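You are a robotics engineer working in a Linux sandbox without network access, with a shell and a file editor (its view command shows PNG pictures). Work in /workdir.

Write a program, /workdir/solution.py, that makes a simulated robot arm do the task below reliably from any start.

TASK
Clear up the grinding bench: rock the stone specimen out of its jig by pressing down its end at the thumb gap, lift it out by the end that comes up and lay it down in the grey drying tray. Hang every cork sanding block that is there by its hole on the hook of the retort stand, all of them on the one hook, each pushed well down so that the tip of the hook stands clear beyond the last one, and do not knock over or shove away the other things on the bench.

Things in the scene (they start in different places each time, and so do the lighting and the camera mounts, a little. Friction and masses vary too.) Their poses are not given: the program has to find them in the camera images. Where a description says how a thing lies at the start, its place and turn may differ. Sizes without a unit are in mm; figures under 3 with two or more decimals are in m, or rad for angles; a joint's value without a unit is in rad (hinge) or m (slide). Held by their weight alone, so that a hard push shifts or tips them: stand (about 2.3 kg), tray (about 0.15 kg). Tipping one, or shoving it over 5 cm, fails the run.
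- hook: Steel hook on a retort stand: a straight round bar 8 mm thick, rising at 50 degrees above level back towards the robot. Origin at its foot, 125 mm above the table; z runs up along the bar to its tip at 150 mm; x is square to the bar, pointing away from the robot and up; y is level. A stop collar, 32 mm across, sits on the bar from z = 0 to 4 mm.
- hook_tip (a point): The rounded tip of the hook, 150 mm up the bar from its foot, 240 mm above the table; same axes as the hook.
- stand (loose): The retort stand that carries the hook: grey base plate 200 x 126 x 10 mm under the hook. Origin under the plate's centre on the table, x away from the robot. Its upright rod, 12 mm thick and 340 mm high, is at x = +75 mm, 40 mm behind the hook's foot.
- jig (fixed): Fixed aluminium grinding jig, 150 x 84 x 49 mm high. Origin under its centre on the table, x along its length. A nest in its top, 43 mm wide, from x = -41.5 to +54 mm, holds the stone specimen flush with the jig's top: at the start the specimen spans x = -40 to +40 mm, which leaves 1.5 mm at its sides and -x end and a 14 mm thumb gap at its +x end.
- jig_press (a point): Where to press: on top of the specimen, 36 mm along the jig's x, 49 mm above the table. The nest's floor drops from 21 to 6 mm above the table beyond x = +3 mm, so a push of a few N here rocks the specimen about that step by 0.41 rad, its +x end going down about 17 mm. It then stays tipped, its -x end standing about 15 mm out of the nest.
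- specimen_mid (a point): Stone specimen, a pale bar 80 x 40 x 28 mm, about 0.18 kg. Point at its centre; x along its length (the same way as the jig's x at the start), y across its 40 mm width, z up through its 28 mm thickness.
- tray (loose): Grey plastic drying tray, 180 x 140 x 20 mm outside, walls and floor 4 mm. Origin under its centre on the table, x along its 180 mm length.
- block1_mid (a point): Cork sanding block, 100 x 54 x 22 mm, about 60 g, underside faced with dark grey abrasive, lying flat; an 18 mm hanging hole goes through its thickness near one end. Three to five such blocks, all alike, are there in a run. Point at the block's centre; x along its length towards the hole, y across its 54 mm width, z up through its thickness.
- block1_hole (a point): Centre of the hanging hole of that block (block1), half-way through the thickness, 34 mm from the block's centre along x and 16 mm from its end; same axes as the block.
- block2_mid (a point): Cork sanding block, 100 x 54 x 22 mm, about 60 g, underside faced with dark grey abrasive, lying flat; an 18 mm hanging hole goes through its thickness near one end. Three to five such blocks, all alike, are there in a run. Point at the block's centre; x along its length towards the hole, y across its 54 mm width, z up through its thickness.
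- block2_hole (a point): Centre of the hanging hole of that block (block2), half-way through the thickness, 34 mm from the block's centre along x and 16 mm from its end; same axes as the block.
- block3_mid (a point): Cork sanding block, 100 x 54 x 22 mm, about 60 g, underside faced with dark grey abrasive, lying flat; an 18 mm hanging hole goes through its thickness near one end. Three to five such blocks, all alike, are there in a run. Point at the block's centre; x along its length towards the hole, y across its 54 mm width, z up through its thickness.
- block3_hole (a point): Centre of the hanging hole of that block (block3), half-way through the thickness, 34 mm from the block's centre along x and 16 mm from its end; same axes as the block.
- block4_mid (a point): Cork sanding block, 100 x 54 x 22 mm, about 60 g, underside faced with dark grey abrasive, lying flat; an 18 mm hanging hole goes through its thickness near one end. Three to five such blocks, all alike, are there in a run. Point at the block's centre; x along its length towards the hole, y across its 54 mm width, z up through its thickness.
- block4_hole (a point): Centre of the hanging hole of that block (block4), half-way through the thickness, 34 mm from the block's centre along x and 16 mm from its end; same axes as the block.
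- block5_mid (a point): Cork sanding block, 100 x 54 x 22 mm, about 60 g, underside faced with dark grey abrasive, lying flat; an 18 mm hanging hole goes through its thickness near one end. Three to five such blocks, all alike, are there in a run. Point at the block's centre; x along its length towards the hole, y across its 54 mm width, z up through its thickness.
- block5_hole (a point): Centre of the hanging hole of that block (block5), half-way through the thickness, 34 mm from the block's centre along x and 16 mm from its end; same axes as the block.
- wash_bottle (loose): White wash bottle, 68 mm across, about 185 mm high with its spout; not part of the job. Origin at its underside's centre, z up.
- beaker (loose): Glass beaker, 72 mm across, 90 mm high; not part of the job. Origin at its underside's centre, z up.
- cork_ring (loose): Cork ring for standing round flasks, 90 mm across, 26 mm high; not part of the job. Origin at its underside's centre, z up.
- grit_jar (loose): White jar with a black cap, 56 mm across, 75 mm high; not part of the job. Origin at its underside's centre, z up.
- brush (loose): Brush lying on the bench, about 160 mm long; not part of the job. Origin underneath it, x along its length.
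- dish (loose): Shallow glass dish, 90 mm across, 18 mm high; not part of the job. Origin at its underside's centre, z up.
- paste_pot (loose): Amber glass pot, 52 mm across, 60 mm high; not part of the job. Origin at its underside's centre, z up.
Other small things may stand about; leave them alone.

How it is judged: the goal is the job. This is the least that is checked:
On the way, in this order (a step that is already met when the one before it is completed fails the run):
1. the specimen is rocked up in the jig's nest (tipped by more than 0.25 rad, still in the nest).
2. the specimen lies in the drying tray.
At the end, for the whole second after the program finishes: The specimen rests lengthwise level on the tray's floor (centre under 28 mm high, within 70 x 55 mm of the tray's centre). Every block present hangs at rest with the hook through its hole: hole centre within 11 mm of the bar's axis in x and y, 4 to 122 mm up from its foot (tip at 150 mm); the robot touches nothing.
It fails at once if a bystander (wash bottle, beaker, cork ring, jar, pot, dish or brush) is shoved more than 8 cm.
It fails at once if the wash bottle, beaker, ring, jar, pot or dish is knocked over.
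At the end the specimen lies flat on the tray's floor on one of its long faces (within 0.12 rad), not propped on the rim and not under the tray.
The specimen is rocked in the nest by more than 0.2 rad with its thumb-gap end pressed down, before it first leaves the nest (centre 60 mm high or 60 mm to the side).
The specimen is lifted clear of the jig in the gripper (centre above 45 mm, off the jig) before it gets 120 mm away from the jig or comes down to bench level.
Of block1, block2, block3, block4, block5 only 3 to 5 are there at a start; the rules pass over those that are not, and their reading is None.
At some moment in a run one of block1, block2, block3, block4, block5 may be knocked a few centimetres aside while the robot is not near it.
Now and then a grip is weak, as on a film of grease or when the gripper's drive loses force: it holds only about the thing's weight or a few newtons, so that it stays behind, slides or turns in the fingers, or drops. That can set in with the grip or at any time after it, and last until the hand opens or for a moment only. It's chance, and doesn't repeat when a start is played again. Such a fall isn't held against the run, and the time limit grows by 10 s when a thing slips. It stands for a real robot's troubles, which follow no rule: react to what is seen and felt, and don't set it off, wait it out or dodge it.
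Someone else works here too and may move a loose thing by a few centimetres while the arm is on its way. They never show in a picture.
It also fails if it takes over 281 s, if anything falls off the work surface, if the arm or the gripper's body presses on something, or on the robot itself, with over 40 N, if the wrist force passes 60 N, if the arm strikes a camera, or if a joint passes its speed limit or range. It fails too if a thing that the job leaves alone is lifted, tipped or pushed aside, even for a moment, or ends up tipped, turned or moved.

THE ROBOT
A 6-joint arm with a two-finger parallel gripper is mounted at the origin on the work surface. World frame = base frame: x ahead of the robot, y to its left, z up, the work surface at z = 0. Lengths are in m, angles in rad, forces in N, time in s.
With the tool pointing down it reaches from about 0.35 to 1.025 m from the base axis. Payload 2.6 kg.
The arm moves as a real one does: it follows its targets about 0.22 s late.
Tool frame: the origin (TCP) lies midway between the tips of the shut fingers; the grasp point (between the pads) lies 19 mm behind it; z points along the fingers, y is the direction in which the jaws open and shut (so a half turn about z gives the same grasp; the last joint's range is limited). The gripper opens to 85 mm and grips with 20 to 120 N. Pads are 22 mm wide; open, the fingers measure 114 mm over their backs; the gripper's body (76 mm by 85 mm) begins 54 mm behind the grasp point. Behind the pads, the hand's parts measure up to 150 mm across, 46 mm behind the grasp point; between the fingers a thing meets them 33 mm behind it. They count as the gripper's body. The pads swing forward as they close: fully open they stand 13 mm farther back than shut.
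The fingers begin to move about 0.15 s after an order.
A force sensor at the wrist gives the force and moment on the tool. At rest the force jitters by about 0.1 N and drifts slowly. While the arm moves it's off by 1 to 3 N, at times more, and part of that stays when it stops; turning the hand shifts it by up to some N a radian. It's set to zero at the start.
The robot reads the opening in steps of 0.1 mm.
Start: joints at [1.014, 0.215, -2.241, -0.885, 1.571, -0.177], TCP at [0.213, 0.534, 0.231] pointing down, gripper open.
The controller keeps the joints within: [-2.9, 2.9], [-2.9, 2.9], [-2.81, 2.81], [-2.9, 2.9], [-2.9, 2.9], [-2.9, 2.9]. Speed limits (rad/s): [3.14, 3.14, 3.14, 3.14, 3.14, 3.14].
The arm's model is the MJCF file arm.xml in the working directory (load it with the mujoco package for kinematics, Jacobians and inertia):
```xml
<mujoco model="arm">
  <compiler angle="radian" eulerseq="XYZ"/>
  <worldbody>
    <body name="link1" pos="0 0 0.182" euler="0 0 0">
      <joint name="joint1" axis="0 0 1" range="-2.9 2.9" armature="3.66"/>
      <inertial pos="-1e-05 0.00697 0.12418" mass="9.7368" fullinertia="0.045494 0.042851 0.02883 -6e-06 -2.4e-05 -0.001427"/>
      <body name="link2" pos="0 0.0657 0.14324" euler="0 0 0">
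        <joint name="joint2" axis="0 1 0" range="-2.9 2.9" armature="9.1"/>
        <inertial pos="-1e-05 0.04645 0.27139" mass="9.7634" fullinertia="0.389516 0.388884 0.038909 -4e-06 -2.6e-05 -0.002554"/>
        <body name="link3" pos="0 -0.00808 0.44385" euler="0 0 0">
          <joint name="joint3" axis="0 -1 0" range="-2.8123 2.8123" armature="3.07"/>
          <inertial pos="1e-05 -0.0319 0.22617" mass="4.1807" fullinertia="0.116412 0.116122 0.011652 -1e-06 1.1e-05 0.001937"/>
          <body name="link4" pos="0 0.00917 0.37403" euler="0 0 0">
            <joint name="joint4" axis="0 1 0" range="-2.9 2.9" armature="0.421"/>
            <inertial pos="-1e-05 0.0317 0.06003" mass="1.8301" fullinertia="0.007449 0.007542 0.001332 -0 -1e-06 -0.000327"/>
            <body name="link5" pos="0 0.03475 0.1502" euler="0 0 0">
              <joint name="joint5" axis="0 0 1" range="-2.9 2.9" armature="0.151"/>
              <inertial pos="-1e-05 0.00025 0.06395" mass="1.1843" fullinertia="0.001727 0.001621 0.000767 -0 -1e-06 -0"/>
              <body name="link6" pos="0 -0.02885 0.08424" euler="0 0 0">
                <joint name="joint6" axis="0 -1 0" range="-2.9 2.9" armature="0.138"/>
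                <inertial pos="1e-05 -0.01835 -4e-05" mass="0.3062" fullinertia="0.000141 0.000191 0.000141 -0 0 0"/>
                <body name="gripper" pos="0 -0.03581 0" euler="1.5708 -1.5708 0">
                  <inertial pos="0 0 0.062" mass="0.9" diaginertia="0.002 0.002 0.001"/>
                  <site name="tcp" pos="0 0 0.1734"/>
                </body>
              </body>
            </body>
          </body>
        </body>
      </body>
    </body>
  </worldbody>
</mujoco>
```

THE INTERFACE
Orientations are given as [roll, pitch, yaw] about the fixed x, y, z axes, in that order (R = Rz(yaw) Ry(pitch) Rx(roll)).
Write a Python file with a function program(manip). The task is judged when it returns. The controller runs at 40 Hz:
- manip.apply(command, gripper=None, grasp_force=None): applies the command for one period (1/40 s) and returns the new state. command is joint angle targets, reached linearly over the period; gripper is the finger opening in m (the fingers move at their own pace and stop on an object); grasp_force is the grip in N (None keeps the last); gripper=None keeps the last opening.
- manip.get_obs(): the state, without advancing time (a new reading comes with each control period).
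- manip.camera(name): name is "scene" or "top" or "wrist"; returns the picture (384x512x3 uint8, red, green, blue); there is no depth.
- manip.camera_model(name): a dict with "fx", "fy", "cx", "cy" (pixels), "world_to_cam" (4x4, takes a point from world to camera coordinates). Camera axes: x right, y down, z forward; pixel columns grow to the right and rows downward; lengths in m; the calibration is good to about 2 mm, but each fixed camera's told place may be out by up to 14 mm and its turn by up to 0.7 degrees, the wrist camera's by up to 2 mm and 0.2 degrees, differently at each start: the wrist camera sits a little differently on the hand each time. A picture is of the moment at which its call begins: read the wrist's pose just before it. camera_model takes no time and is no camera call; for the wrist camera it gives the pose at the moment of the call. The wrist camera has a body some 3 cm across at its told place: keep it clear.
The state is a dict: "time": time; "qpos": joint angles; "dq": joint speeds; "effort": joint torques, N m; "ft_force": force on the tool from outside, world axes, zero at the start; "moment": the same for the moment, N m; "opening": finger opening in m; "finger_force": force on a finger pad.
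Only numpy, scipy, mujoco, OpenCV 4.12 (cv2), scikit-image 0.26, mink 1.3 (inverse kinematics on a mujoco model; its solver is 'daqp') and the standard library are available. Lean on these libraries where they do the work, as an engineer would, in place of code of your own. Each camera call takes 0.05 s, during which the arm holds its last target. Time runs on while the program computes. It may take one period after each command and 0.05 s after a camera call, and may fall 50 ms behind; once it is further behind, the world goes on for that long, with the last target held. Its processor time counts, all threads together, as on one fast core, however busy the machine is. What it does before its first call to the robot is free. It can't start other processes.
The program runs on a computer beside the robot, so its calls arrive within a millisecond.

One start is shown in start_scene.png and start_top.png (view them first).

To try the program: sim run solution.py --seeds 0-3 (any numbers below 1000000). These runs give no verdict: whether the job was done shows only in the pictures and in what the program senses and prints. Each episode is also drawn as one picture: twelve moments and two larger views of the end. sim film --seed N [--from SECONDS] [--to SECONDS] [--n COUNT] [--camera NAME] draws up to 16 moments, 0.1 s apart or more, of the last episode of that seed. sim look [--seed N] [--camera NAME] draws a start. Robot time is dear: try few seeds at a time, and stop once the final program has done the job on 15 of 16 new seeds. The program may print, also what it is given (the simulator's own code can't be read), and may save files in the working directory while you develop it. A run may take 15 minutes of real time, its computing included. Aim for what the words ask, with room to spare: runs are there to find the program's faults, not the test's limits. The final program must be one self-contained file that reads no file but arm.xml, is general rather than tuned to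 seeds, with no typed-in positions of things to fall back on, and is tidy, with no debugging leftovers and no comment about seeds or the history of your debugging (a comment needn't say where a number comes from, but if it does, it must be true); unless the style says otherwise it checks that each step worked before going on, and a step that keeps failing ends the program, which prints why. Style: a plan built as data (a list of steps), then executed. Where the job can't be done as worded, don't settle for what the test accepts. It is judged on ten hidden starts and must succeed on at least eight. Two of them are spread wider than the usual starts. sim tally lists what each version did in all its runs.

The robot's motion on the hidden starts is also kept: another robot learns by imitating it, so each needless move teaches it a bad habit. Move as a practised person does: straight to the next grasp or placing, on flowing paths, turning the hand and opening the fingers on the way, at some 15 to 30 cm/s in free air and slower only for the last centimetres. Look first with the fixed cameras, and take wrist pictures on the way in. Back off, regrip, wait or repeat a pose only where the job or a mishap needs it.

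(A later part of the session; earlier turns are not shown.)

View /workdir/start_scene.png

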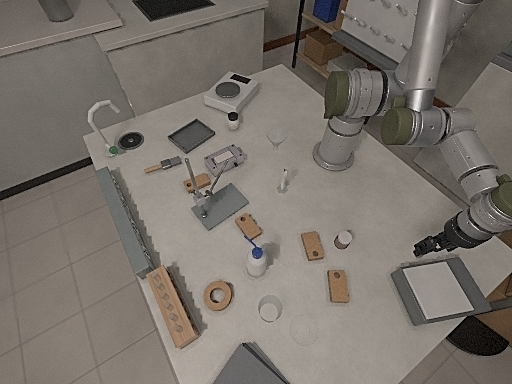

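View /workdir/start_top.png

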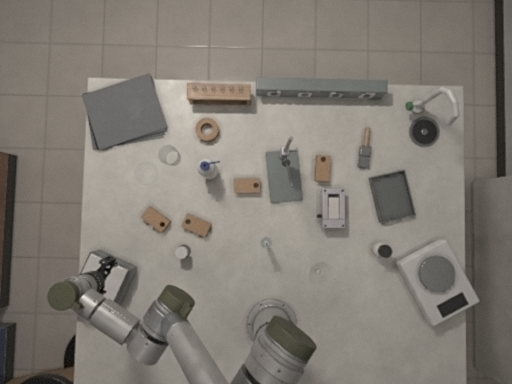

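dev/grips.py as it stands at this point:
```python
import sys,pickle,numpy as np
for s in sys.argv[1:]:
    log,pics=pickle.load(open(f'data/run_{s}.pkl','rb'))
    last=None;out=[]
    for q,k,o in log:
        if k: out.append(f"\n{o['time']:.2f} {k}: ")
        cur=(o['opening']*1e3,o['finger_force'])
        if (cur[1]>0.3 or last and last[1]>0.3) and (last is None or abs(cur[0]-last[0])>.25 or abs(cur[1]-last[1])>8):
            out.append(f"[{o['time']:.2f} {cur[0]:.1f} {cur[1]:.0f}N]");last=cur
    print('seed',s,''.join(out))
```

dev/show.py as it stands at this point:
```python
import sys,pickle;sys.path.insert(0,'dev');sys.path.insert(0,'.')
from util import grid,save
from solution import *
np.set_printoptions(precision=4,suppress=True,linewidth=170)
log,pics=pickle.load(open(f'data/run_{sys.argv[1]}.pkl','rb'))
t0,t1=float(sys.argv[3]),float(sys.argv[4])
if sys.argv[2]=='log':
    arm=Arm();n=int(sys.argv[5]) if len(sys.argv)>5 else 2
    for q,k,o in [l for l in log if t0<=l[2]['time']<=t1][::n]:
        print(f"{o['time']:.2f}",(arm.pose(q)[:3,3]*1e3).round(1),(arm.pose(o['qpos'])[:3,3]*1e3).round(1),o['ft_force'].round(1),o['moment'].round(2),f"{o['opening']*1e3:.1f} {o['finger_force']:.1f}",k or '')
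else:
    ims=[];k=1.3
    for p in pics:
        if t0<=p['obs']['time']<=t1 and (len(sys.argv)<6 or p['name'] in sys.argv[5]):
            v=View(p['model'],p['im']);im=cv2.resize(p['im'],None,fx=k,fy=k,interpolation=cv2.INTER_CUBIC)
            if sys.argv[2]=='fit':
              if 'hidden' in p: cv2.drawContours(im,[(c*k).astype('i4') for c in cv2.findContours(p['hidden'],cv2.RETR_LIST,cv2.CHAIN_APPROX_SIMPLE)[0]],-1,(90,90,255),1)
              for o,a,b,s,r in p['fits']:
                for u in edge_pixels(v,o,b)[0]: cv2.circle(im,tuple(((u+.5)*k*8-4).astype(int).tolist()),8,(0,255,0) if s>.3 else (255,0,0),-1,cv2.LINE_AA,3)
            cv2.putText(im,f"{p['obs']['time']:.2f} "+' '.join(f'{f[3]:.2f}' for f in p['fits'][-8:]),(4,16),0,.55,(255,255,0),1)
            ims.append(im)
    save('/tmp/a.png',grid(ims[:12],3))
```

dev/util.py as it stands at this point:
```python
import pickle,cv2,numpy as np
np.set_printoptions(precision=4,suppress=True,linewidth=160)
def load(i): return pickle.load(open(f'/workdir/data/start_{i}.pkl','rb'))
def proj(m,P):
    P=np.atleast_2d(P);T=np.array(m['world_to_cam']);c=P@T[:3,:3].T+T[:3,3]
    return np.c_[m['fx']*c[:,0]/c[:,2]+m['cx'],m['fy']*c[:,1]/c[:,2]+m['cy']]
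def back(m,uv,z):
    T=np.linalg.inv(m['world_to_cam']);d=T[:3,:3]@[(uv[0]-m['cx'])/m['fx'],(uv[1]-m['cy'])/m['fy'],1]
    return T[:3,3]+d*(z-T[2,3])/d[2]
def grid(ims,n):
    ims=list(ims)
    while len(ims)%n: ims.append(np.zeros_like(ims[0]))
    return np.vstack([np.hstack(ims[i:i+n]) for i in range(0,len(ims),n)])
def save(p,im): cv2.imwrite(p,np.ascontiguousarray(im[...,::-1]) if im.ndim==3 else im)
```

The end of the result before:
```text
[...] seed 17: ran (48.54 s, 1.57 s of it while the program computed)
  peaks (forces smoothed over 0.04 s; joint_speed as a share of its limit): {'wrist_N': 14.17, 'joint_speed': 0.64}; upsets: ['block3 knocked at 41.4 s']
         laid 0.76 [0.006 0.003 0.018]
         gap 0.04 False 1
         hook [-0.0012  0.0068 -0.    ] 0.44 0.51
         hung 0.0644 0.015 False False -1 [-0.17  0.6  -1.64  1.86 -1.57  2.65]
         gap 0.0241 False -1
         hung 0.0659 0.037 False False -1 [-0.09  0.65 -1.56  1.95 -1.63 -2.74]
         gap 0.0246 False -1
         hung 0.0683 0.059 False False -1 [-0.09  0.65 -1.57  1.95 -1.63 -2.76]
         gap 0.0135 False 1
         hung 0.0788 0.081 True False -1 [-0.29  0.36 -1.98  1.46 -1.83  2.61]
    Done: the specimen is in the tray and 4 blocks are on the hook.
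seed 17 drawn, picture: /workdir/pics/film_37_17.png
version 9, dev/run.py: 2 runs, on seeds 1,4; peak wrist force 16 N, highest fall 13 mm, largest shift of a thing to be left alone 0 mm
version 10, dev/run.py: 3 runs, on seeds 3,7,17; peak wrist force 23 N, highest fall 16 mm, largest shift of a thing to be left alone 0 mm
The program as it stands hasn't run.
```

```bash
cd /workdir && export OMP_NUM_THREADS=1 OPENBLAS_NUM_THREADS=1 && grep -A14 'hang block 3' data/out_3.txt | head -30; echo; grep -A22 '37.8 s' data/out_7.txt; grep -B8 '37.8 s' data/out_7.txt; python dev/grips.py 3 7 | cut -c1-330; cat > dev/peaks.py <<'E'
import sys,pickle,numpy as np
for s in sys.argv[1:]:
    log,pics=pickle.load(open(f'data/run_{s}.pkl','rb'))
    f=np.array([np.linalg.norm(o['ft_force']) for _,_,o in log]);t=np.array([o['time'] for _,_,o in log])
    print(s,[(round(float(t[i]),2),round(float(f[i]),1)) for i in range(len(f)) if f[i]>7 and f[i]==f[max(i-20,0):i+20].max()])
E
python dev/peaks.py 3 7 17
```

View /workdir/pics/film_35_3.png

```text
          34.76 hang block 3
         held [-0.0003  0.0001 -0.0081] -0.0081 -0.079 0.003 0.54
    36.6 s, hang block 3: the block has shifted in the fingers
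          36.58 pick block 3
         held [-0.0002  0.0008 -0.0092] -0.0092 -0.1 0.012 0.57
         held [-0.0008  0.0005 -0.0136] -0.0136 -0.168 0.007 0.68
          36.58 hang block 3
         held [ 0.      0.0002 -0.    ] -0.0007 -0.012 0.007 0.69
         scene [0.0019 0.0021] 0.67 [0.0022 0.0025] 0.66
         held [-0.0004 -0.0004  0.    ] 0.0012 0.032 -0.006 0.68
         scene [0.0019 0.0021] 0.65 [0.0022 0.0025] 0.65
         held [-0.0006 -0.0007  0.    ] 0.0035 0.064 -0.008 0.62
         hung 0.0548 0.059 False False -1 [-0.56  0.75 -1.44  1.92 -1.95  2.66]
          40.81 pick block 4
         gap 0.0089 False 1
         block [-0.0004 -0.0025  0.    ] 0.032
         block [0.0001 0.0008 0.    ] 0.006
         scene [0.0019 0.0016] 0.62 [0.0033 0.0025] 0.62
         held [-0.0007  0.0004  0.    ] 0.0041 0.062 -0.013 0.61
          45.18 hang block 4
         held [ 0.      0.0005 -0.    ] 0.0026 0.032 0.007 0.66

    37.8 s, hang block 3: the block has shifted in the fingers
          37.78 pick block 3
         held [-0.0041  0.001  -0.0078] -0.0078 -0.057 0.014 0.59
         held [-0.0027  0.001  -0.0073] -0.0073 -0.071 0.014 0.57
          37.78 hang block 3
         held [0.0002 0.0002 0.    ] -0.0014 -0.024 0.001 0.57
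         scene [0.0001 0.0005] 0.67 [0.0004 0.001 ] 0.67
         held [-0.0004  0.0001  0.    ] -0.0002 0.005 0.001 0.64
         scene [0.0006 0.0009] 0.67 [0.0004 0.001 ] 0.67
         hung 0.0559 0.059 True False -1 [-0.14  0.75 -1.36  1.94 -1.56  2.71]
          43.22 pick block 4
         gap 0.0378 False 1
         block [0.0096 0.0035 0.    ] 0.034
         block [-0.0005  0.0004  0.    ] 0.003
         scene [0.0007 0.0014] 0.65 [0.0008 0.0015] 0.65
         held [ 0.0001  0.0009 -0.    ] 0.0007 0.002 -0.011 0.67
          47.33 hang block 4
         held [0.0006 0.     0.    ] -0.001 -0.033 -0.004 0.69
         scene [0.0007 0.0014] 0.65 [0.0007 0.0012] 0.65
         held [-0.0005 -0.0002  0.    ] 0.0006 0.001 -0.002 0.64
         scene [0.0007 0.0014] 0.65 [0.0004 0.0013] 0.64
         held [-0.002   0.0007  0.    ] -0.0025 0.001 0.018 0.54
         hung 0.0768 0.081 False False 1 [-0.07  1.04 -2.46 -2.53  1.55  0.19]
         block [0.0009 0.0005 0.    ] 0.0
         block [0.0002 0.0001 0.    ] 0.001
         scene [0.001  0.0004] 0.68 [0.0008 0.0005] 0.68
         held [ 0.0003  0.0006 -0.    ] 0.0008 0.007 -0.017 0.62
          35.28 hang block 3
         held [ 0.0004 -0.      0.    ] -0.0009 -0.028 -0.0 0.6
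         scene [0.0006 0.0009] 0.67 [0.0004 0.001 ] 0.67
         held [-0.0035  0.001  -0.0071] -0.0071 -0.053 0.012 0.56
    37.8 s, hang block 3: the block has shifted in the fingers
seed 3 
0.79 {'gripper': 0.0}: [5.52 0.0 0N]
5.92 {'gripper': 0.056}: [6.07 2.5 0N]
6.87 {'gripper': 0.0, 'grasp_force': 80}: [7.12 39.1 18N][7.14 36.8 83N]
10.09 {'gripper': 0.056}: [10.24 39.2 19N][10.27 42.6 0N]
11.00 {'gripper': 0.065}: 
14.15 {'gripper': 0.0, 'grasp_force': 70}: [14.38 52.3 58N][14.40 51.7 71N][14.47 51.3 71N]
19.73 {'gripper': 0.065}: [20.00 65.0 0N]
20.40 {'gripper': 0.065}: 
23.82 {'gripper': 0.0, 'grasp_force': 70}: [24.05 52.3 58N][24.07 51.6 73N][24.15 51.3 72N]
30.15 {'gripper': 0.065}: [30.33 58.2 0N]
30.73 {'gripper': 0.065}: 
34.51 {'gripper': 0.0, 'grasp_force': 70}: [34.73 52.3 58N][34.76 51.7 72N][34.83 51.4 71N][35.06 51.2 73N][35.36 52.0 37N][35.38 52.8 17N][35.41 53.5 7N][35.43 53.8 5N][35.46 51.6 76N][35.48 51.3 73N][35.51 51.0 73N][35.58 50.7 73N]
40.81 {'gripper': 0.065}: [41.03 63.5 0N]
41.43 {'gripper': 0.065}: 
44.91 {'gripper': 0.0, 'grasp_force': 70}: [45.13 52.2 49N][45.16 51.2 72N][45.18 50.7 73N][45.26 50.4 72N][45.51 50.1 73N]
50.78 {'gripper': 0.065}: [51.04 64.8 0N]
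51.44 {'gripper': 0.065}: 
54.74 {'gripper': 0.0, 'grasp_force': 70}: [54.94 55.6 1N][54.97 52.3 56N][54.99 51.6 71N][55.07 51.2 71N]
58.87 {'gripper': 0.07}: [59.02 53.4 0N]
59.17 {'gripper': 0.085}: 
59.19 {'gripper': 0.085}: 
60.84 {'gripper': 0.065}: 
62.17 {'gripper': 0.0, 'grasp_force': 70}: [62.37 55.6 1N][62.39 52.3 59N][62.42 51.7 72N][62.49 51.4 71N]
67.77 {'gripper': 0.065}: [67.92 53.7 0N]
seed 7 
1.26 {'gripper': 0.0}: [5.88 0.0 1N]
6.31 {'gripper': 0.056}: [6.46 2.5 0N]
7.23 {'gripper': 0.0, 'grasp_force': 80}: [7.48 39.1 17N][7.51 36.8 83N]
10.53 {'gripper': 0.056}: [10.68 39.2 21N][10.71 42.6 0N]
11.45 {'gripper': 0.065}: 
13.80 {'gripper': 0.0, 'grasp_force': 70}: [14.03 52.3 59N][14.05 51.6 73N][14.12 51.3 72N]
18.18 {'gripper': 0.065}: [18.46 65.0 0N]
18.86 {'gripper': 0.065}: 
21.48 {'gripper': 0.0, 'grasp_force': 70}: [21.71 52.3 60N][21.73 51.7 72N][21.81 51.4 71N]
26.33 {'gripper': 0.065}: [26.54 61.9 0N]
26.94 {'gripper': np.float64(0.06680815621401671)}: 
29.72 {'gripper': 0.0, 'grasp_force': 70}: [29.94 53.9 30N][29.97 52.2 72N][29.99 51.7 72N][30.12 51.4 71N][30.22 52.3 30N][30.24 53.1 13N][30.27 53.7 5N][30.29 53.9 2N][30.47 51.9 0N]
31.44 {'gripper': 0.085}: 
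31.99 {'gripper': 0.085}: 
33.83 {'gripper': 0.065}: 
35.03 {'gripper': 0.0, 'grasp_force': 70}: [35.26 52.3 59N][35.28 51.7 72N][35.36 51.4 72N][37.03 51.9 40N][37.06 52.8 17N][37.08 53.4 8N][37.11 51.4 72N][37.13 51.2 73N][37.18 50.9 73N]
43.22 {'gripper': 0.065}: [43.40 57.8 0N]
43.80 {'gripper': 0.065}: 
47.08 {'gripper': 0.0, 'grasp_force': 70}: [47.30 52.3 59N][47.33 51.7 73N][47.40 51.4 72N]
51.88 {'gripper': 0.065}: [52.03 54.8 0N]
52.46 {'gripper': 0.065}: 
55.58 {'gripper': 0.0, 'grasp_force': 70}: [55.78 55.6 1N][55.81 52.3 59N][55.83 51.7 71N][55.91 51.4 71N][56.13 51.2 73N]
60.43 {'gripper': 0.065}: [60.58 53.7 0N]
3 [(10.14, 28.7), (14.38, 12.8), (24.05, 8.5), (30.15, 9.0), (34.88, 10.6), (40.73, 7.5), (45.13, 14.5), (50.78, 8.0), (54.97, 14.7), (62.52, 10.7), (67.89, 7.5)]
7 [(7.81, 10.7), (10.58, 27.9), (14.03, 7.7), (21.86, 10.0), (29.94, 11.0), (35.41, 7.3), (43.22, 11.8), (47.3, 11.8), (51.88, 8.8), (55.96, 9.3), (60.51, 9.3)]
17 [(7.34, 7.1), (9.89, 17.9), (23.67, 17.9), (31.77, 15.1), (40.72, 7.8), (45.69, 10.4)]
```

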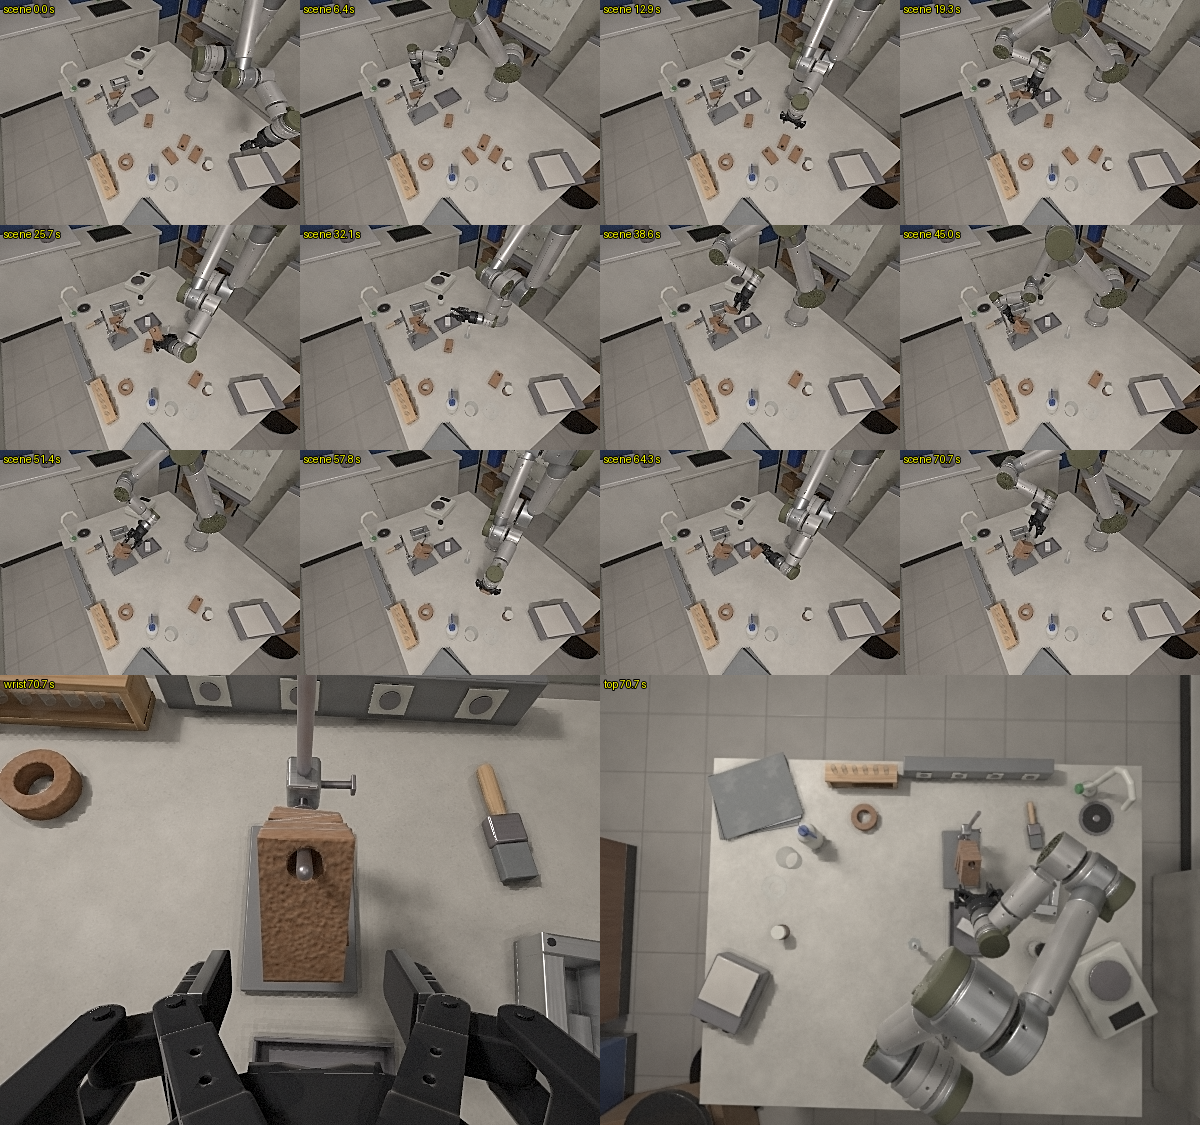

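```bash
cd /workdir && export OMP_NUM_THREADS=1 OPENBLAS_NUM_THREADS=1 && python dev/show.py 3 log 9.5 10.5 1; python dev/show.py 7 log 6.9 8.1 2; python - <<'E'
import sys,pickle;sys.path.insert(0,'dev')
from util import *
log,pics=pickle.load(open('data/run_3.pkl','rb'))
S=[p for p in pics if p['name']=='scene']
ims=[cv2.resize(p['im'][130:240,130:300],None,fx=5,fy=5,interpolation=cv2.INTER_CUBIC) for p in (S[0],S[-1])]
ims.append(cv2.absdiff(*ims)*2)
W=[cv2.resize(p['im'],(850,550)) for p in pics if p['name']=='wrist' and 7<p['obs']['time']<11]
save('/tmp/a.png',grid(ims+W[:3],2))
E
```

View /tmp/a.png

```text
9.52 [ 353.6 -183.7   35.5] [ 355.7 -188.5   61.1] [-0.2 -0.6 -2.2] [-0.49  0.29 -0.  ] 36.8 80.4 
9.54 [ 353.6 -183.7   34.3] [ 355.4 -188.2   57.3] [ 0.  -0.5 -2.3] [-0.5   0.28  0.  ] 36.8 80.4 
9.57 [ 353.6 -183.8   33.1] [ 355.2 -187.8   53.9] [ 0.2 -0.8 -2.2] [-0.49  0.3  -0.  ] 36.8 80.3 
9.59 [ 353.6 -183.8   31.7] [ 355.  -187.5   50.8] [-0.5 -0.4 -2.2] [-0.49  0.29  0.01] 36.8 80.3 
9.62 [ 353.6 -183.8   30.2] [ 354.9 -187.3   48.1] [-0.1 -0.6 -2.2] [-0.5   0.28 -0.01] 36.8 80.3 
9.64 [ 353.6 -183.8   28.8] [ 354.7 -187.1   45.8] [-0.3  0.2 -2.6] [-0.5   0.28  0.  ] 36.8 80.4 
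9.67 [ 353.6 -183.8   27.5] [ 354.6 -186.9   43.6] [-0.  -0.6 -2. ] [-0.49  0.28  0.  ] 36.8 80.4 
9.69 [ 353.6 -183.7   26.5] [ 354.5 -186.7   41.7] [-0.3 -0.6 -1.8] [-0.48  0.27  0.01] 36.8 80.4 
9.72 [ 353.6 -183.7   25.8] [ 354.4 -186.5   39.9] [ 0.2 -0.5 -1.9] [-0.48  0.26  0.  ] 36.8 80.4 
9.74 [ 353.6 -183.7   25.2] [ 354.2 -186.3   38.2] [ 0.2 -0.7 -1.8] [-0.49  0.27 -0.01] 36.8 80.4 
9.77 [ 353.6 -183.7   24.8] [ 354.  -186.1   36.6] [ 0.2 -0.1 -1.6] [-0.48  0.27 -0.  ] 36.8 80.4 
9.79 [ 353.6 -183.8   24.3] [ 353.8 -185.8   35.1] [-0.3 -0.1 -2.1] [-0.49  0.27 -0.  ] 36.8 80.4 
9.82 [ 353.6 -183.8   23.8] [ 353.6 -185.5   33.6] [ 0.3 -0.2 -2.1] [-0.49  0.28 -0.  ] 36.8 80.4 
9.84 [ 353.6 -183.8   23.2] [ 353.4 -185.2   32.3] [-0.2 -0.3 -2.4] [-0.48  0.29  0.  ] 36.8 80.4 
9.87 [ 353.6 -183.8   22.6] [ 353.3 -185.    31.3] [-0.5 -0.1 -2.2] [-0.49  0.31  0.01] 36.8 80.4 
9.89 [ 353.6 -183.8   22. ] [ 353.4 -184.8   30.3] [ 0.2 -0.6 -1.7] [-0.48  0.27 -0.01] 36.8 80.4 
9.92 [ 353.6 -183.8   21.3] [ 353.4 -184.6   29.5] [-0.  -0.3 -1.6] [-0.47  0.25 -0.01] 36.8 80.4 
9.94 [ 353.6 -183.8   20.7] [ 353.4 -184.4   28.5] [-0.1 -0.2 -1.2] [-0.45  0.27  0.01] 36.8 80.4 
9.97 [ 353.6 -183.8   20.1] [ 353.4 -184.3   27.6] [-0.1 -0.6 -2.2] [-0.48  0.28  0.02] 36.8 80.4 
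9.99 [ 353.6 -183.8   19.6] [ 353.4 -184.3   26.7] [-0.1 -0.3 -2.4] [-0.48  0.27 -0.  ] 36.8 80.4 
10.02 [ 353.6 -183.8   19.3] [ 353.5 -184.4   25.9] [ 0.1  0.2 -2. ] [-0.48  0.27  0.  ] 36.8 80.4 
10.04 [ 353.6 -183.7   19. ] [ 353.5 -184.4   25. ] [-2.5 -0.1  2.1] [-0.04  0.43  0.12] 36.8 81.0 
10.07 [ 353.5 -184.4   25. ] [ 354.2 -184.4   24.8] [-2.3  1.3 12.5] [0.84 0.31 0.21] 36.8 81.8 
10.09 [ 353.5 -184.4   25. ] [ 354.8 -184.6   24.8] [-2.9  1.  17. ] [1.16 0.32 0.25] 36.8 82.3 {'gripper': 0.056}
10.12 [ 353.5 -184.4   25. ] [ 355.4 -184.8   24.7] [-3.7  0.4 24.4] [1.68 0.24 0.3 ] 36.8 83.0 
10.14 [ 353.5 -184.4   25. ] [ 355.7 -184.8   24.6] [-3.9  0.6 28.5] [1.99 0.15 0.34] 36.8 83.5 
10.17 [ 353.5 -184.4   25. ] [ 355.6 -184.9   24.7] [-2.2  0.4 20.9] [1.38 0.04 0.19] 36.8 82.8 
10.19 [ 353.5 -184.4   25. ] [ 355.5 -185.    24.8] [-3.2 -0.2 18. ] [1.06 0.32 0.23] 36.8 82.4 
10.22 [ 353.5 -184.4   25. ] [ 355.6 -184.8   24.7] [-2.7 -0.3 19.9] [1.15 0.22 0.21] 36.8 82.7 
10.24 [ 353.5 -184.4   25. ] [ 355.4 -184.9   24.5] [ 1.  -1.7  7.3] [ 0.06 -0.19 -0.1 ] 39.2 18.9 
10.27 [ 353.5 -184.4   25. ] [ 354.9 -184.9   24.1] [-0.8 -2.2 -1.1] [-0.43  0.27  0.  ] 42.6 0.0 
10.29 [ 353.5 -184.4   25. ] [ 354.5 -184.5   23.9] [-0.5 -0.9 -0.1] [-0.31  0.23  0.01] 46.3 0.0 
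6.91 [ 553.9 -377.9   51.8] [ 558.5 -377.6   68.4] [-0.6 -1.1  1.1] [-0.06  0.03  0.  ] 56.0 0.0 
6.96 [ 553.9 -377.9   49.4] [ 557.6 -378.4   65.5] [-0.5 -1.5  1.1] [-0.04  0.01 -0.  ] 56.0 0.0 
7.01 [ 553.9 -377.9   48.2] [ 556.3 -378.3   61.3] [-0.  -0.6 -0.3] [-0.02  0.02 -0.  ] 56.0 0.0 
7.06 [ 553.9 -377.9   48.5] [ 555.3 -378.    57.2] [-0.7 -1.   0.1] [-0.03  0.02 -0.01] 56.0 0.0 
7.11 [ 553.9 -377.9   48.7] [ 554.7 -377.7   53.9] [ 0.2 -0.8 -0.2] [-0.03 -0.   -0.01] 56.0 0.0 
7.16 [ 553.9 -377.9   49. ] [ 554.3 -377.5   51.5] [-0.2 -0.5 -0.5] [-0.02  0.01 -0.01] 56.0 0.0 
7.21 [ 553.9 -377.9   49. ] [ 554.2 -377.5   50.3] [-0.2 -0.5 -0.2] [-0.01  0.    0.  ] 56.0 0.0 
7.26 [ 553.9 -377.9   49. ] [ 554.2 -377.6   49.8] [-0.2 -0.6  0.2] [-0.01  0.   -0.  ] 56.0 0.0 
7.31 [ 553.9 -377.9   49. ] [ 554.3 -377.7   49.8] [ 0.2 -0.4  0.4] [-0.02 -0.01 -0.  ] 56.0 0.0 
7.36 [ 553.9 -377.9   49. ] [ 554.3 -377.8   49.7] [ 0.2 -0.4  0.1] [-0.02  0.   -0.  ] 56.0 0.0 
7.41 [ 553.9 -377.9   49. ] [ 554.3 -377.9   49.6] [-0.  -0.5  0.5] [-0.01 -0.   -0.01] 50.1 0.0 
7.46 [ 553.9 -377.9   49. ] [ 554.3 -378.    49.6] [ 0.1 -0.2  0.1] [-0.01 -0.   -0.  ] 42.8 0.0 
7.51 [ 553.9 -377.9   49. ] [ 554.3 -378.4   49.9] [-2.5 -1.3  2.8] [0.01 0.39 0.08] 36.8 83.2 
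7.56 [ 553.9 -377.9   49.8] [ 554.4 -378.5   50. ] [-1.5 -0.5  3.7] [0.08 0.31 0.04] 36.8 79.9 
7.61 [ 553.9 -377.9   52. ] [ 554.4 -378.5   50. ] [-1.3 -0.8  3.1] [-0.04  0.21  0.02] 36.8 79.9 
7.66 [ 553.9 -377.9   56.2] [ 554.3 -378.5   50. ] [-0.3 -0.8  3.3] [-0.08  0.09  0.01] 36.8 79.9 
7.71 [ 553.9 -377.9   61.7] [ 554.3 -378.5   50. ] [ 0.2 -1.7  3.2] [-0.24 -0.08 -0.03] 36.8 79.9 
7.76 [ 553.9 -377.9   67.2] [ 554.  -378.2   49.9] [ 1.7 -2.1  1.7] [-0.38 -0.4  -0.02] 36.8 79.8 
7.81 [ 553.9 -377.9   72.3] [ 553.3 -378.4   51.2] [ 5.2 -8.2 -4.5] [-1.73 -0.92  0.02] 36.8 80.3 
7.86 [ 553.9 -377.9   77.3] [ 552.5 -378.8   54.6] [ 2.2 -6.4 -3.3] [-1.32 -0.41  0.05] 36.8 80.4 
7.91 [ 553.9 -377.9   82.3] [ 552.7 -378.7   59. ] [ 2.4 -6.6 -4. ] [-1.46 -0.48  0.05] 36.8 80.4 
7.96 [ 553.9 -377.9   87.5] [ 553.  -378.6   63.8] [ 2.3 -5.5 -2.6] [-1.15 -0.41  0.03] 36.8 80.5 
8.01 [ 553.8 -377.9   94. ] [ 552.9 -378.6   68.6] [ 1.3 -5.4 -2.7] [-1.04 -0.32 -0.01] 36.8 80.5 
8.06 [ 553.8 -377.9  102.4] [ 552.8 -378.5   73.3] [ 1.8 -5.5 -3.2] [-1.24 -0.42 -0.08] 36.8 80.4
```

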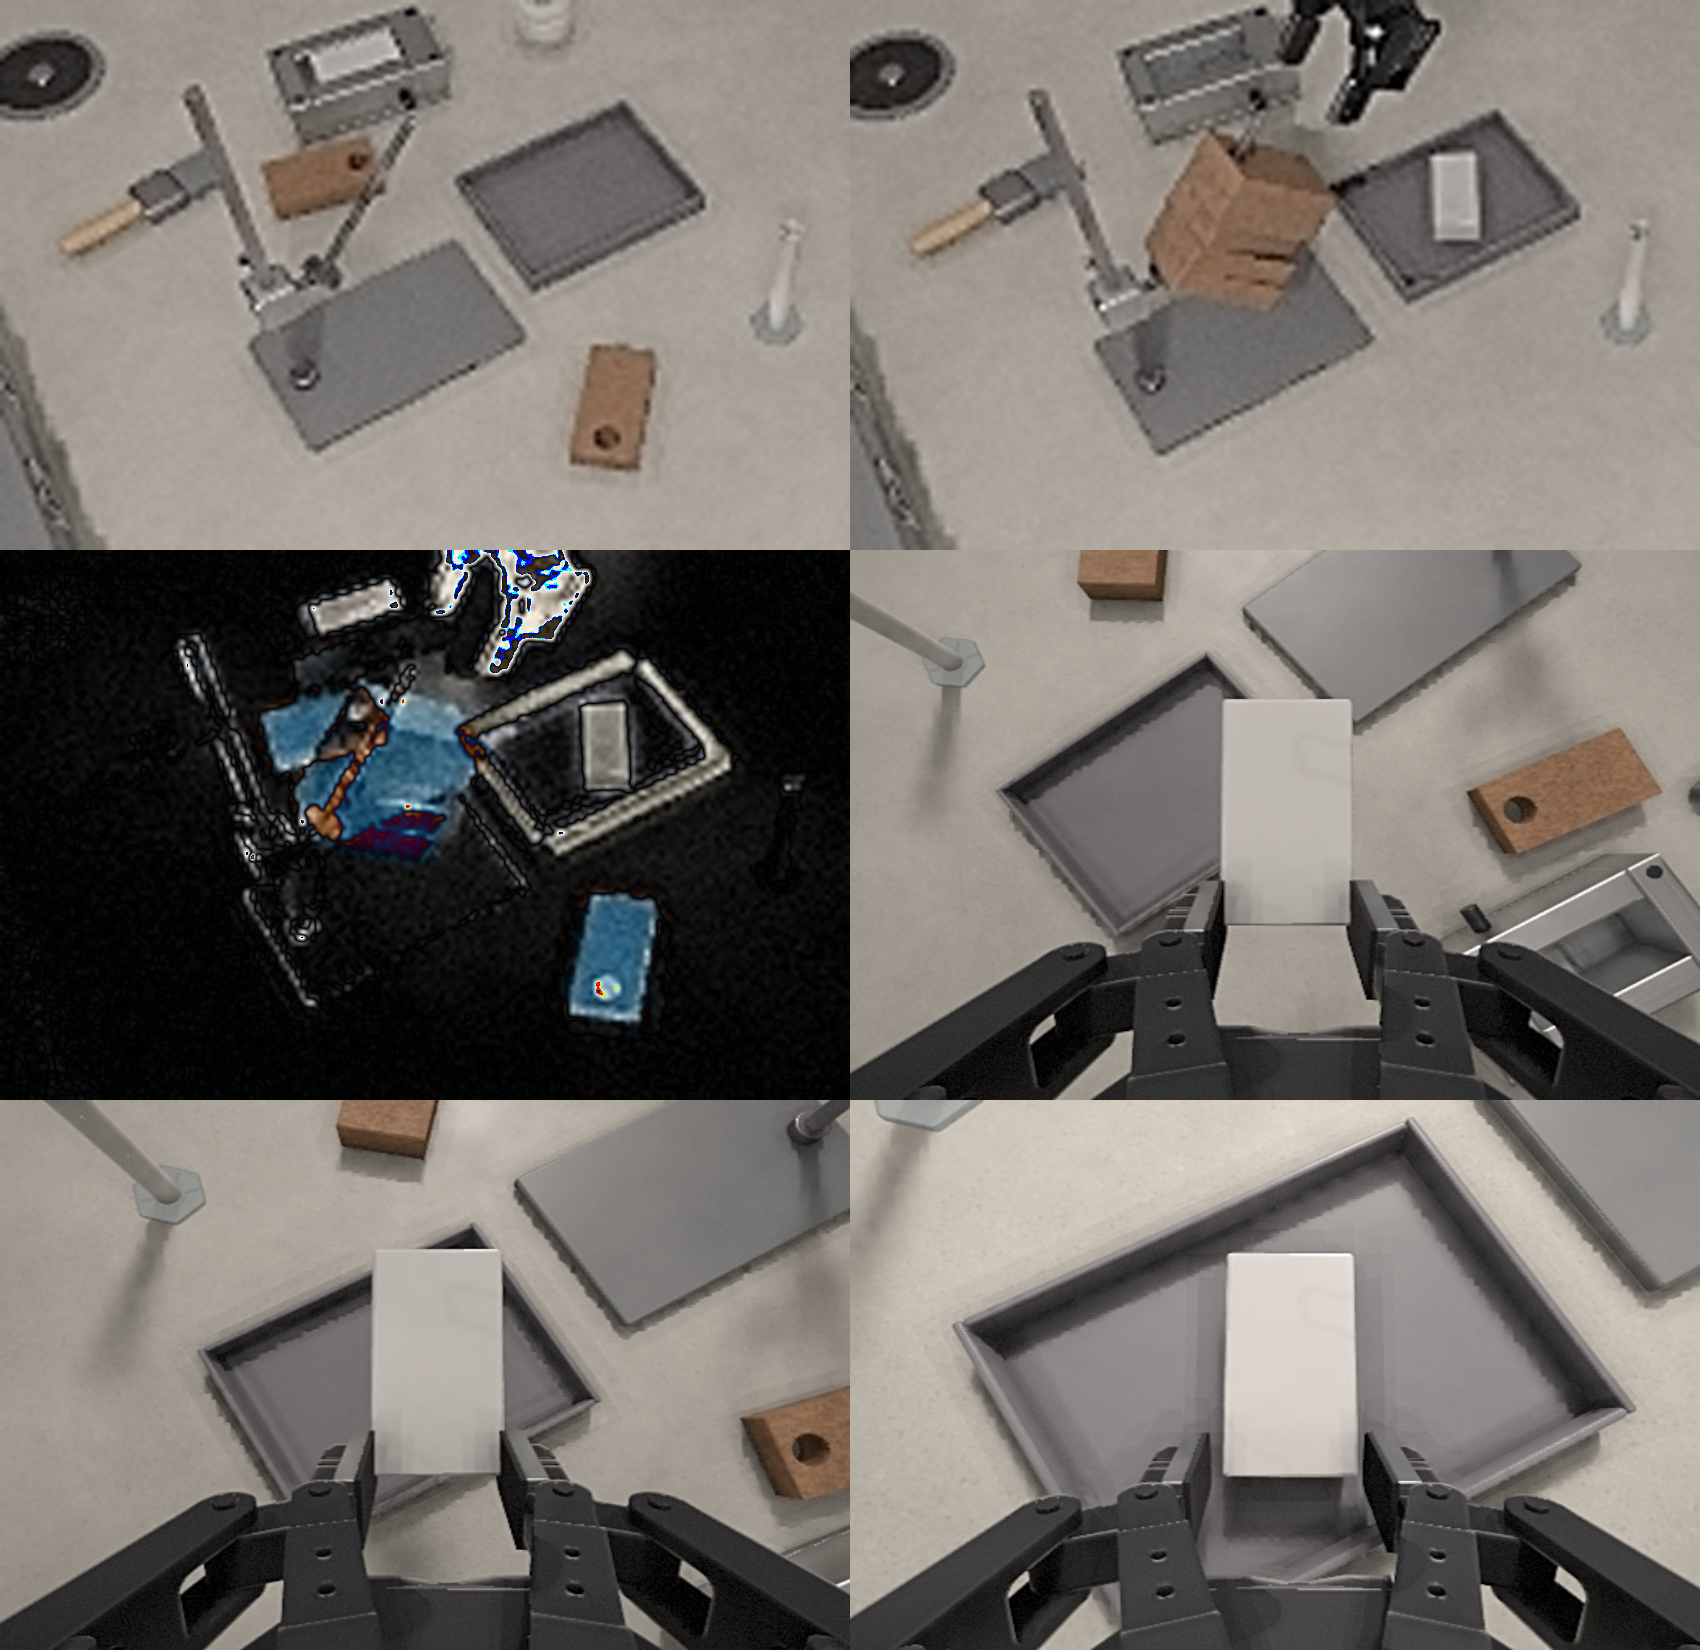

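```bash
cd /workdir && export OMP_NUM_THREADS=1 OPENBLAS_NUM_THREADS=1 && grep -E 'scene|pick|hang|hung' data/out_3.txt | cut -c1-90; python dev/show.py 3 log 18.6 20.6 3; echo;  python dev/show.py 3 log 29.5 30.9 2
```

```text
          10.29 pick block 1
         scene [0.0005 0.0005] 0.66 [0. 0.] 0.66
          14.4 hang block 1
         scene [0.0005 0.0005] 0.65 [0. 0.] 0.65
         hung 0.0645 0.015 False False -1 [-0.53  0.84 -1.27  2.15 -1.85  2.63]
          19.73 pick block 2
         scene [-0.0001  0.0015] 0.66 [-0.     0.001] 0.66
          24.07 hang block 2
         scene [-0.     0.001] 0.66 [-0.     0.001] 0.66
         scene [-0.     0.001] 0.65 [-0.     0.001] 0.65
         hung 0.035 0.037 True False -1 [-0.59  0.66 -1.64  1.56 -2.08  2.73]
          30.15 pick block 3
         scene [0.0019 0.0021] 0.66 [0.0022 0.0025] 0.66
          34.76 hang block 3
    36.6 s, hang block 3: the block has shifted in the fingers
          36.58 pick block 3
          36.58 hang block 3
         scene [0.0019 0.0021] 0.67 [0.0022 0.0025] 0.66
         scene [0.0019 0.0021] 0.65 [0.0022 0.0025] 0.65
         hung 0.0548 0.059 False False -1 [-0.56  0.75 -1.44  1.92 -1.95  2.66]
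          40.81 pick block 4
         scene [0.0019 0.0016] 0.62 [0.0033 0.0025] 0.62
          45.18 hang block 4
         scene [0.0019 0.0011] 0.64 [0.0033 0.0015] 0.65
         scene [0.0019 0.0016] 0.63 [0.0033 0.0025] 0.64
         hung 0.0766 0.081 False False -1 [-0.63  0.57 -1.69  1.61 -2.11  2.7 ]
          50.78 pick block 5
         scene [0.0019 0.0011] 0.63 [0.0043 0.0026] 0.64
    59.1 s, pick block 5: the block first had to be moved into the open
          59.09 pick block 5
         scene [0.0019 0.0011] 0.63 [0.0043 0.0026] 0.64
          62.42 hang block 5
         scene [0.0019 0.0011] 0.63 [0.0043 0.0026] 0.63
         scene [0.0019 0.0011] 0.61 [0.0043 0.0026] 0.62
         hung 0.0987 0.103 False False -1 [-0.57  0.73 -1.39  2.08 -1.9   2.61]
18.60 [ 494.  -131.2  193.3] [ 487.7 -131.3  200.6] [ 0.3 -0.1 -0.8] [-0.02  0.5   0.01] 51.2 72.8 
18.68 [ 498.6 -131.   187.8] [ 489.8 -131.2  198.2] [-0.3 -0.3 -0.9] [-0.04  0.53 -0.  ] 51.2 72.8 
18.75 [ 504.9 -130.7  180.2] [ 492.5 -131.2  195.3] [-0.4 -0.7 -0.9] [-0.04  0.53 -0.01] 51.2 72.8 
18.82 [ 510.8 -130.4  173.2] [ 496.5 -131.1  190.8] [-0.4 -0.8 -0.4] [-0.03  0.52 -0.02] 51.2 72.8 
18.90 [ 516.6 -130.1  166.3] [ 501.5 -130.8  184.6] [ 0.4 -0.8 -0.8] [-0.04  0.52 -0.01] 51.2 72.8 
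18.98 [ 522.4 -129.9  159.4] [ 506.9 -130.5  177.9] [-0.2 -0.6 -0.5] [-0.03  0.53 -0.01] 51.2 72.8 
19.05 [ 528.2 -129.6  152.5] [ 512.5 -130.2  171. ] [-0.  -0.3 -0.9] [-0.02  0.53 -0.01] 51.2 72.8 
19.12 [ 534.  -129.4  145.6] [ 518.2 -129.9  164.1] [-0.2 -0.8 -1. ] [-0.03  0.53 -0.  ] 51.2 72.8 
19.20 [ 539.7 -129.1  138.7] [ 523.9 -129.7  157.3] [ 0.4 -0.8 -1.1] [-0.03  0.53 -0.  ] 51.2 72.8 
19.27 [ 545.5 -128.9  131.8] [ 529.7 -129.5  150.5] [-0.1 -0.8 -0.6] [-0.03  0.53 -0.01] 51.2 72.8 
19.35 [ 550.6 -128.7  125.7] [ 535.4 -129.3  143.6] [-0.5 -1.1 -0.8] [-0.04  0.52 -0.01] 51.2 72.8 
19.43 [ 552.9 -128.6  122.9] [ 541.1 -129.   136.8] [-0.4 -1.  -0.5] [-0.03  0.52 -0.01] 51.2 72.8 
19.50 [ 552.9 -128.6  123. ] [ 546.  -128.7  130.6] [ 0.7 -1.2 -1.7] [-0.03  0.52 -0.01] 51.2 72.8 
19.57 [ 552.5 -128.6  123.5] [ 549.2 -128.4  126.3] [ 0.7 -0.7 -1.5] [-0.04  0.53 -0.01] 51.2 72.8 
19.65 [ 552.5 -128.6  123.5] [ 550.8 -128.3  124.5] [ 0.6 -0.6 -0.8] [-0.03  0.52 -0.  ] 51.2 72.8 
20.02 [ 552.  -128.6  124.1] [ 552.5 -128.7  123.9] [ 0.1 -0.1  0.3] [-0.03  0.43 -0.  ] 65.0 0.0 
20.10 [ 549.3 -128.8  127.3] [ 552.4 -128.7  123.8] [ 0.1 -0.4 -0.1] [-0.02  0.44 -0.01] 65.0 0.0 
20.18 [ 543.8 -129.   133.9] [ 552.5 -128.7  123.9] [-0.  -0.4  0. ] [-0.03  0.42 -0.  ] 65.0 0.0 
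20.25 [ 535.6 -129.4  143.7] [ 551.5 -128.3  124. ] [ 1.1 -1.3 -1.3] [-0.05  0.4  -0.03] 65.0 0.0 
20.32 [ 525.5 -129.8  155.6] [ 547.3 -127.9  127.7] [ 0.4  0.1 -1.3] [0.   0.44 0.01] 65.0 0.0 
20.40 [ 518.7 -129.6  163.8] [ 541.3 -129.   136. ] [ 0.6 -0.7 -1.4] [-0.02  0.41 -0.01] 65.0 0.0 {'gripper': 0.065}
20.48 [ 508.4 -122.5  176.1] [ 533.2 -130.2  146.8] [-0.  -1.2  0.5] [-0.03  0.43 -0.02] 65.0 0.0 
20.55 [ 500.4 -107.4  187. ] [ 524.3 -129.9  156.4] [ 0.3 -1.3  1.7] [-0.01  0.41 -0.  ] 65.0 0.0 

29.50 [ 575.3 -127.7  120.6] [ 571.2 -127.7  125. ] [-0.1 -0.5 -1. ] [-0.04  0.84 -0.01] 51.2 72.7 
29.55 [ 576.1 -127.7  119.7] [ 572.3 -127.8  123.9] [ 0.  -0.9 -0.8] [-0.05  0.83 -0.01] 51.2 72.7 
29.60 [ 576.9 -127.7  118.7] [ 573.3 -127.8  122.9] [ 0.  -0.5 -0.8] [-0.04  0.83 -0.01] 51.2 72.7 
29.65 [ 577.7 -127.6  117.7] [ 574.2 -127.8  121.9] [ 0.1 -0.7 -1.1] [-0.05  0.82 -0.  ] 51.2 72.7 
29.70 [ 578.5 -127.6  116.8] [ 575.1 -127.8  120.9] [ 0.3 -0.6 -0.8] [-0.05  0.82 -0.01] 51.2 72.7 
29.75 [ 579.3 -127.6  115.8] [ 575.9 -127.8  119.9] [ 0.4 -0.5 -0.7] [-0.05  0.82 -0.01] 51.2 72.7 
29.80 [ 580.1 -127.5  114.9] [ 576.7 -127.8  119. ] [-0.5 -0.6 -0.3] [-0.04  0.78 -0.  ] 51.2 72.7 
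29.85 [ 580.9 -127.5  113.9] [ 577.6 -127.7  118. ] [-0.1 -0.5 -0.4] [-0.04  0.78 -0.01] 51.2 72.7 
29.90 [ 581.7 -127.4  113. ] [ 578.4 -127.7  117. ] [ 0.2 -1.  -0.2] [-0.04  0.76 -0.01] 51.2 72.7 
29.95 [ 582.5 -127.4  112. ] [ 579.2 -127.6  116. ] [-0.  -0.7 -0. ] [-0.04  0.75 -0.01] 51.2 72.7 
30.00 [ 583.3 -127.4  111. ] [ 580.  -127.6  115.1] [-0.2 -1.   0.2] [-0.04  0.72 -0.02] 51.2 72.8 
30.05 [ 584.  -127.3  110.2] [ 580.6 -127.5  114.1] [-4.1 -1.4  3.5] [-0.11  0.43 -0.15] 51.2 73.3 
30.10 [ 584.4 -127.3  109.8] [ 581.  -127.4  113.3] [-6.5 -1.5  5.6] [-0.07  0.23 -0.1 ] 51.2 73.4 
30.15 [ 581.  -127.4  113.3] [ 582.  -127.3  112.6] [-5.7 -1.4  6.8] [-0.04 -0.19 -0.1 ] 51.2 73.4 {'gripper': 0.065}
30.36 [ 580.5 -127.4  114. ] [ 582.6 -127.2  111.7] [-0.1 -0.6 -0.4] [-0.04  0.73  0.  ] 61.7 0.0 
30.41 [ 579.1 -127.5  115.6] [ 582.8 -127.5  112. ] [-0.  -1.2 -0.2] [-0.05  0.69 -0.03] 64.8 0.0 
30.46 [ 576.3 -127.6  118.9] [ 582.9 -127.5  112.1] [ 0.2 -1.2  0.1] [-0.04  0.67 -0.03] 65.0 0.0 
30.51 [ 572.3 -127.8  123.7] [ 582.7 -127.3  111.9] [ 0.1 -0.7 -0.7] [-0.04  0.72 -0.01] 65.0 0.0 
30.56 [ 567.1 -128.   129.9] [ 581.9 -127.3  112.8] [ 0.9 -0.9 -1. ] [-0.03  0.71 -0.  ] 65.0 0.0 
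30.61 [ 560.8 -128.2  137.4] [ 579.4 -127.5  115.2] [ 0.6 -1.4 -0.6] [-0.05  0.73 -0.03] 65.0 0.0 
30.66 [ 554.  -128.5  145.4] [ 575.8 -127.3  119.2] [ 0.7 -1.2 -0.2] [-0.04  0.71 -0.  ] 65.0 0.0 
30.71 [ 547.1 -128.4  153.5] [ 571.3 -127.3  124.5] [ 1.  -0.5  0. ] [-0.03  0.7   0.  ] 65.0 0.0 
30.76 [ 543.5 -127.8  157.7] [ 566.1 -127.7  131. ] [ 0.4 -1.1 -0.4] [-0.03  0.7   0.  ] 65.0 0.0 
30.81 [ 535.2 -125.4  166.8] [ 560.8 -128.6  138.1] [-0.7 -0.4  0.6] [-0.05  0.69 -0.02] 65.0 0.0 
30.86 [ 525.4 -121.5  177.2] [ 555.7 -129.1  144.7] [ 1.1 -0.8  0.2] [-0.06  0.66 -0.04] 65.0 0.0
```

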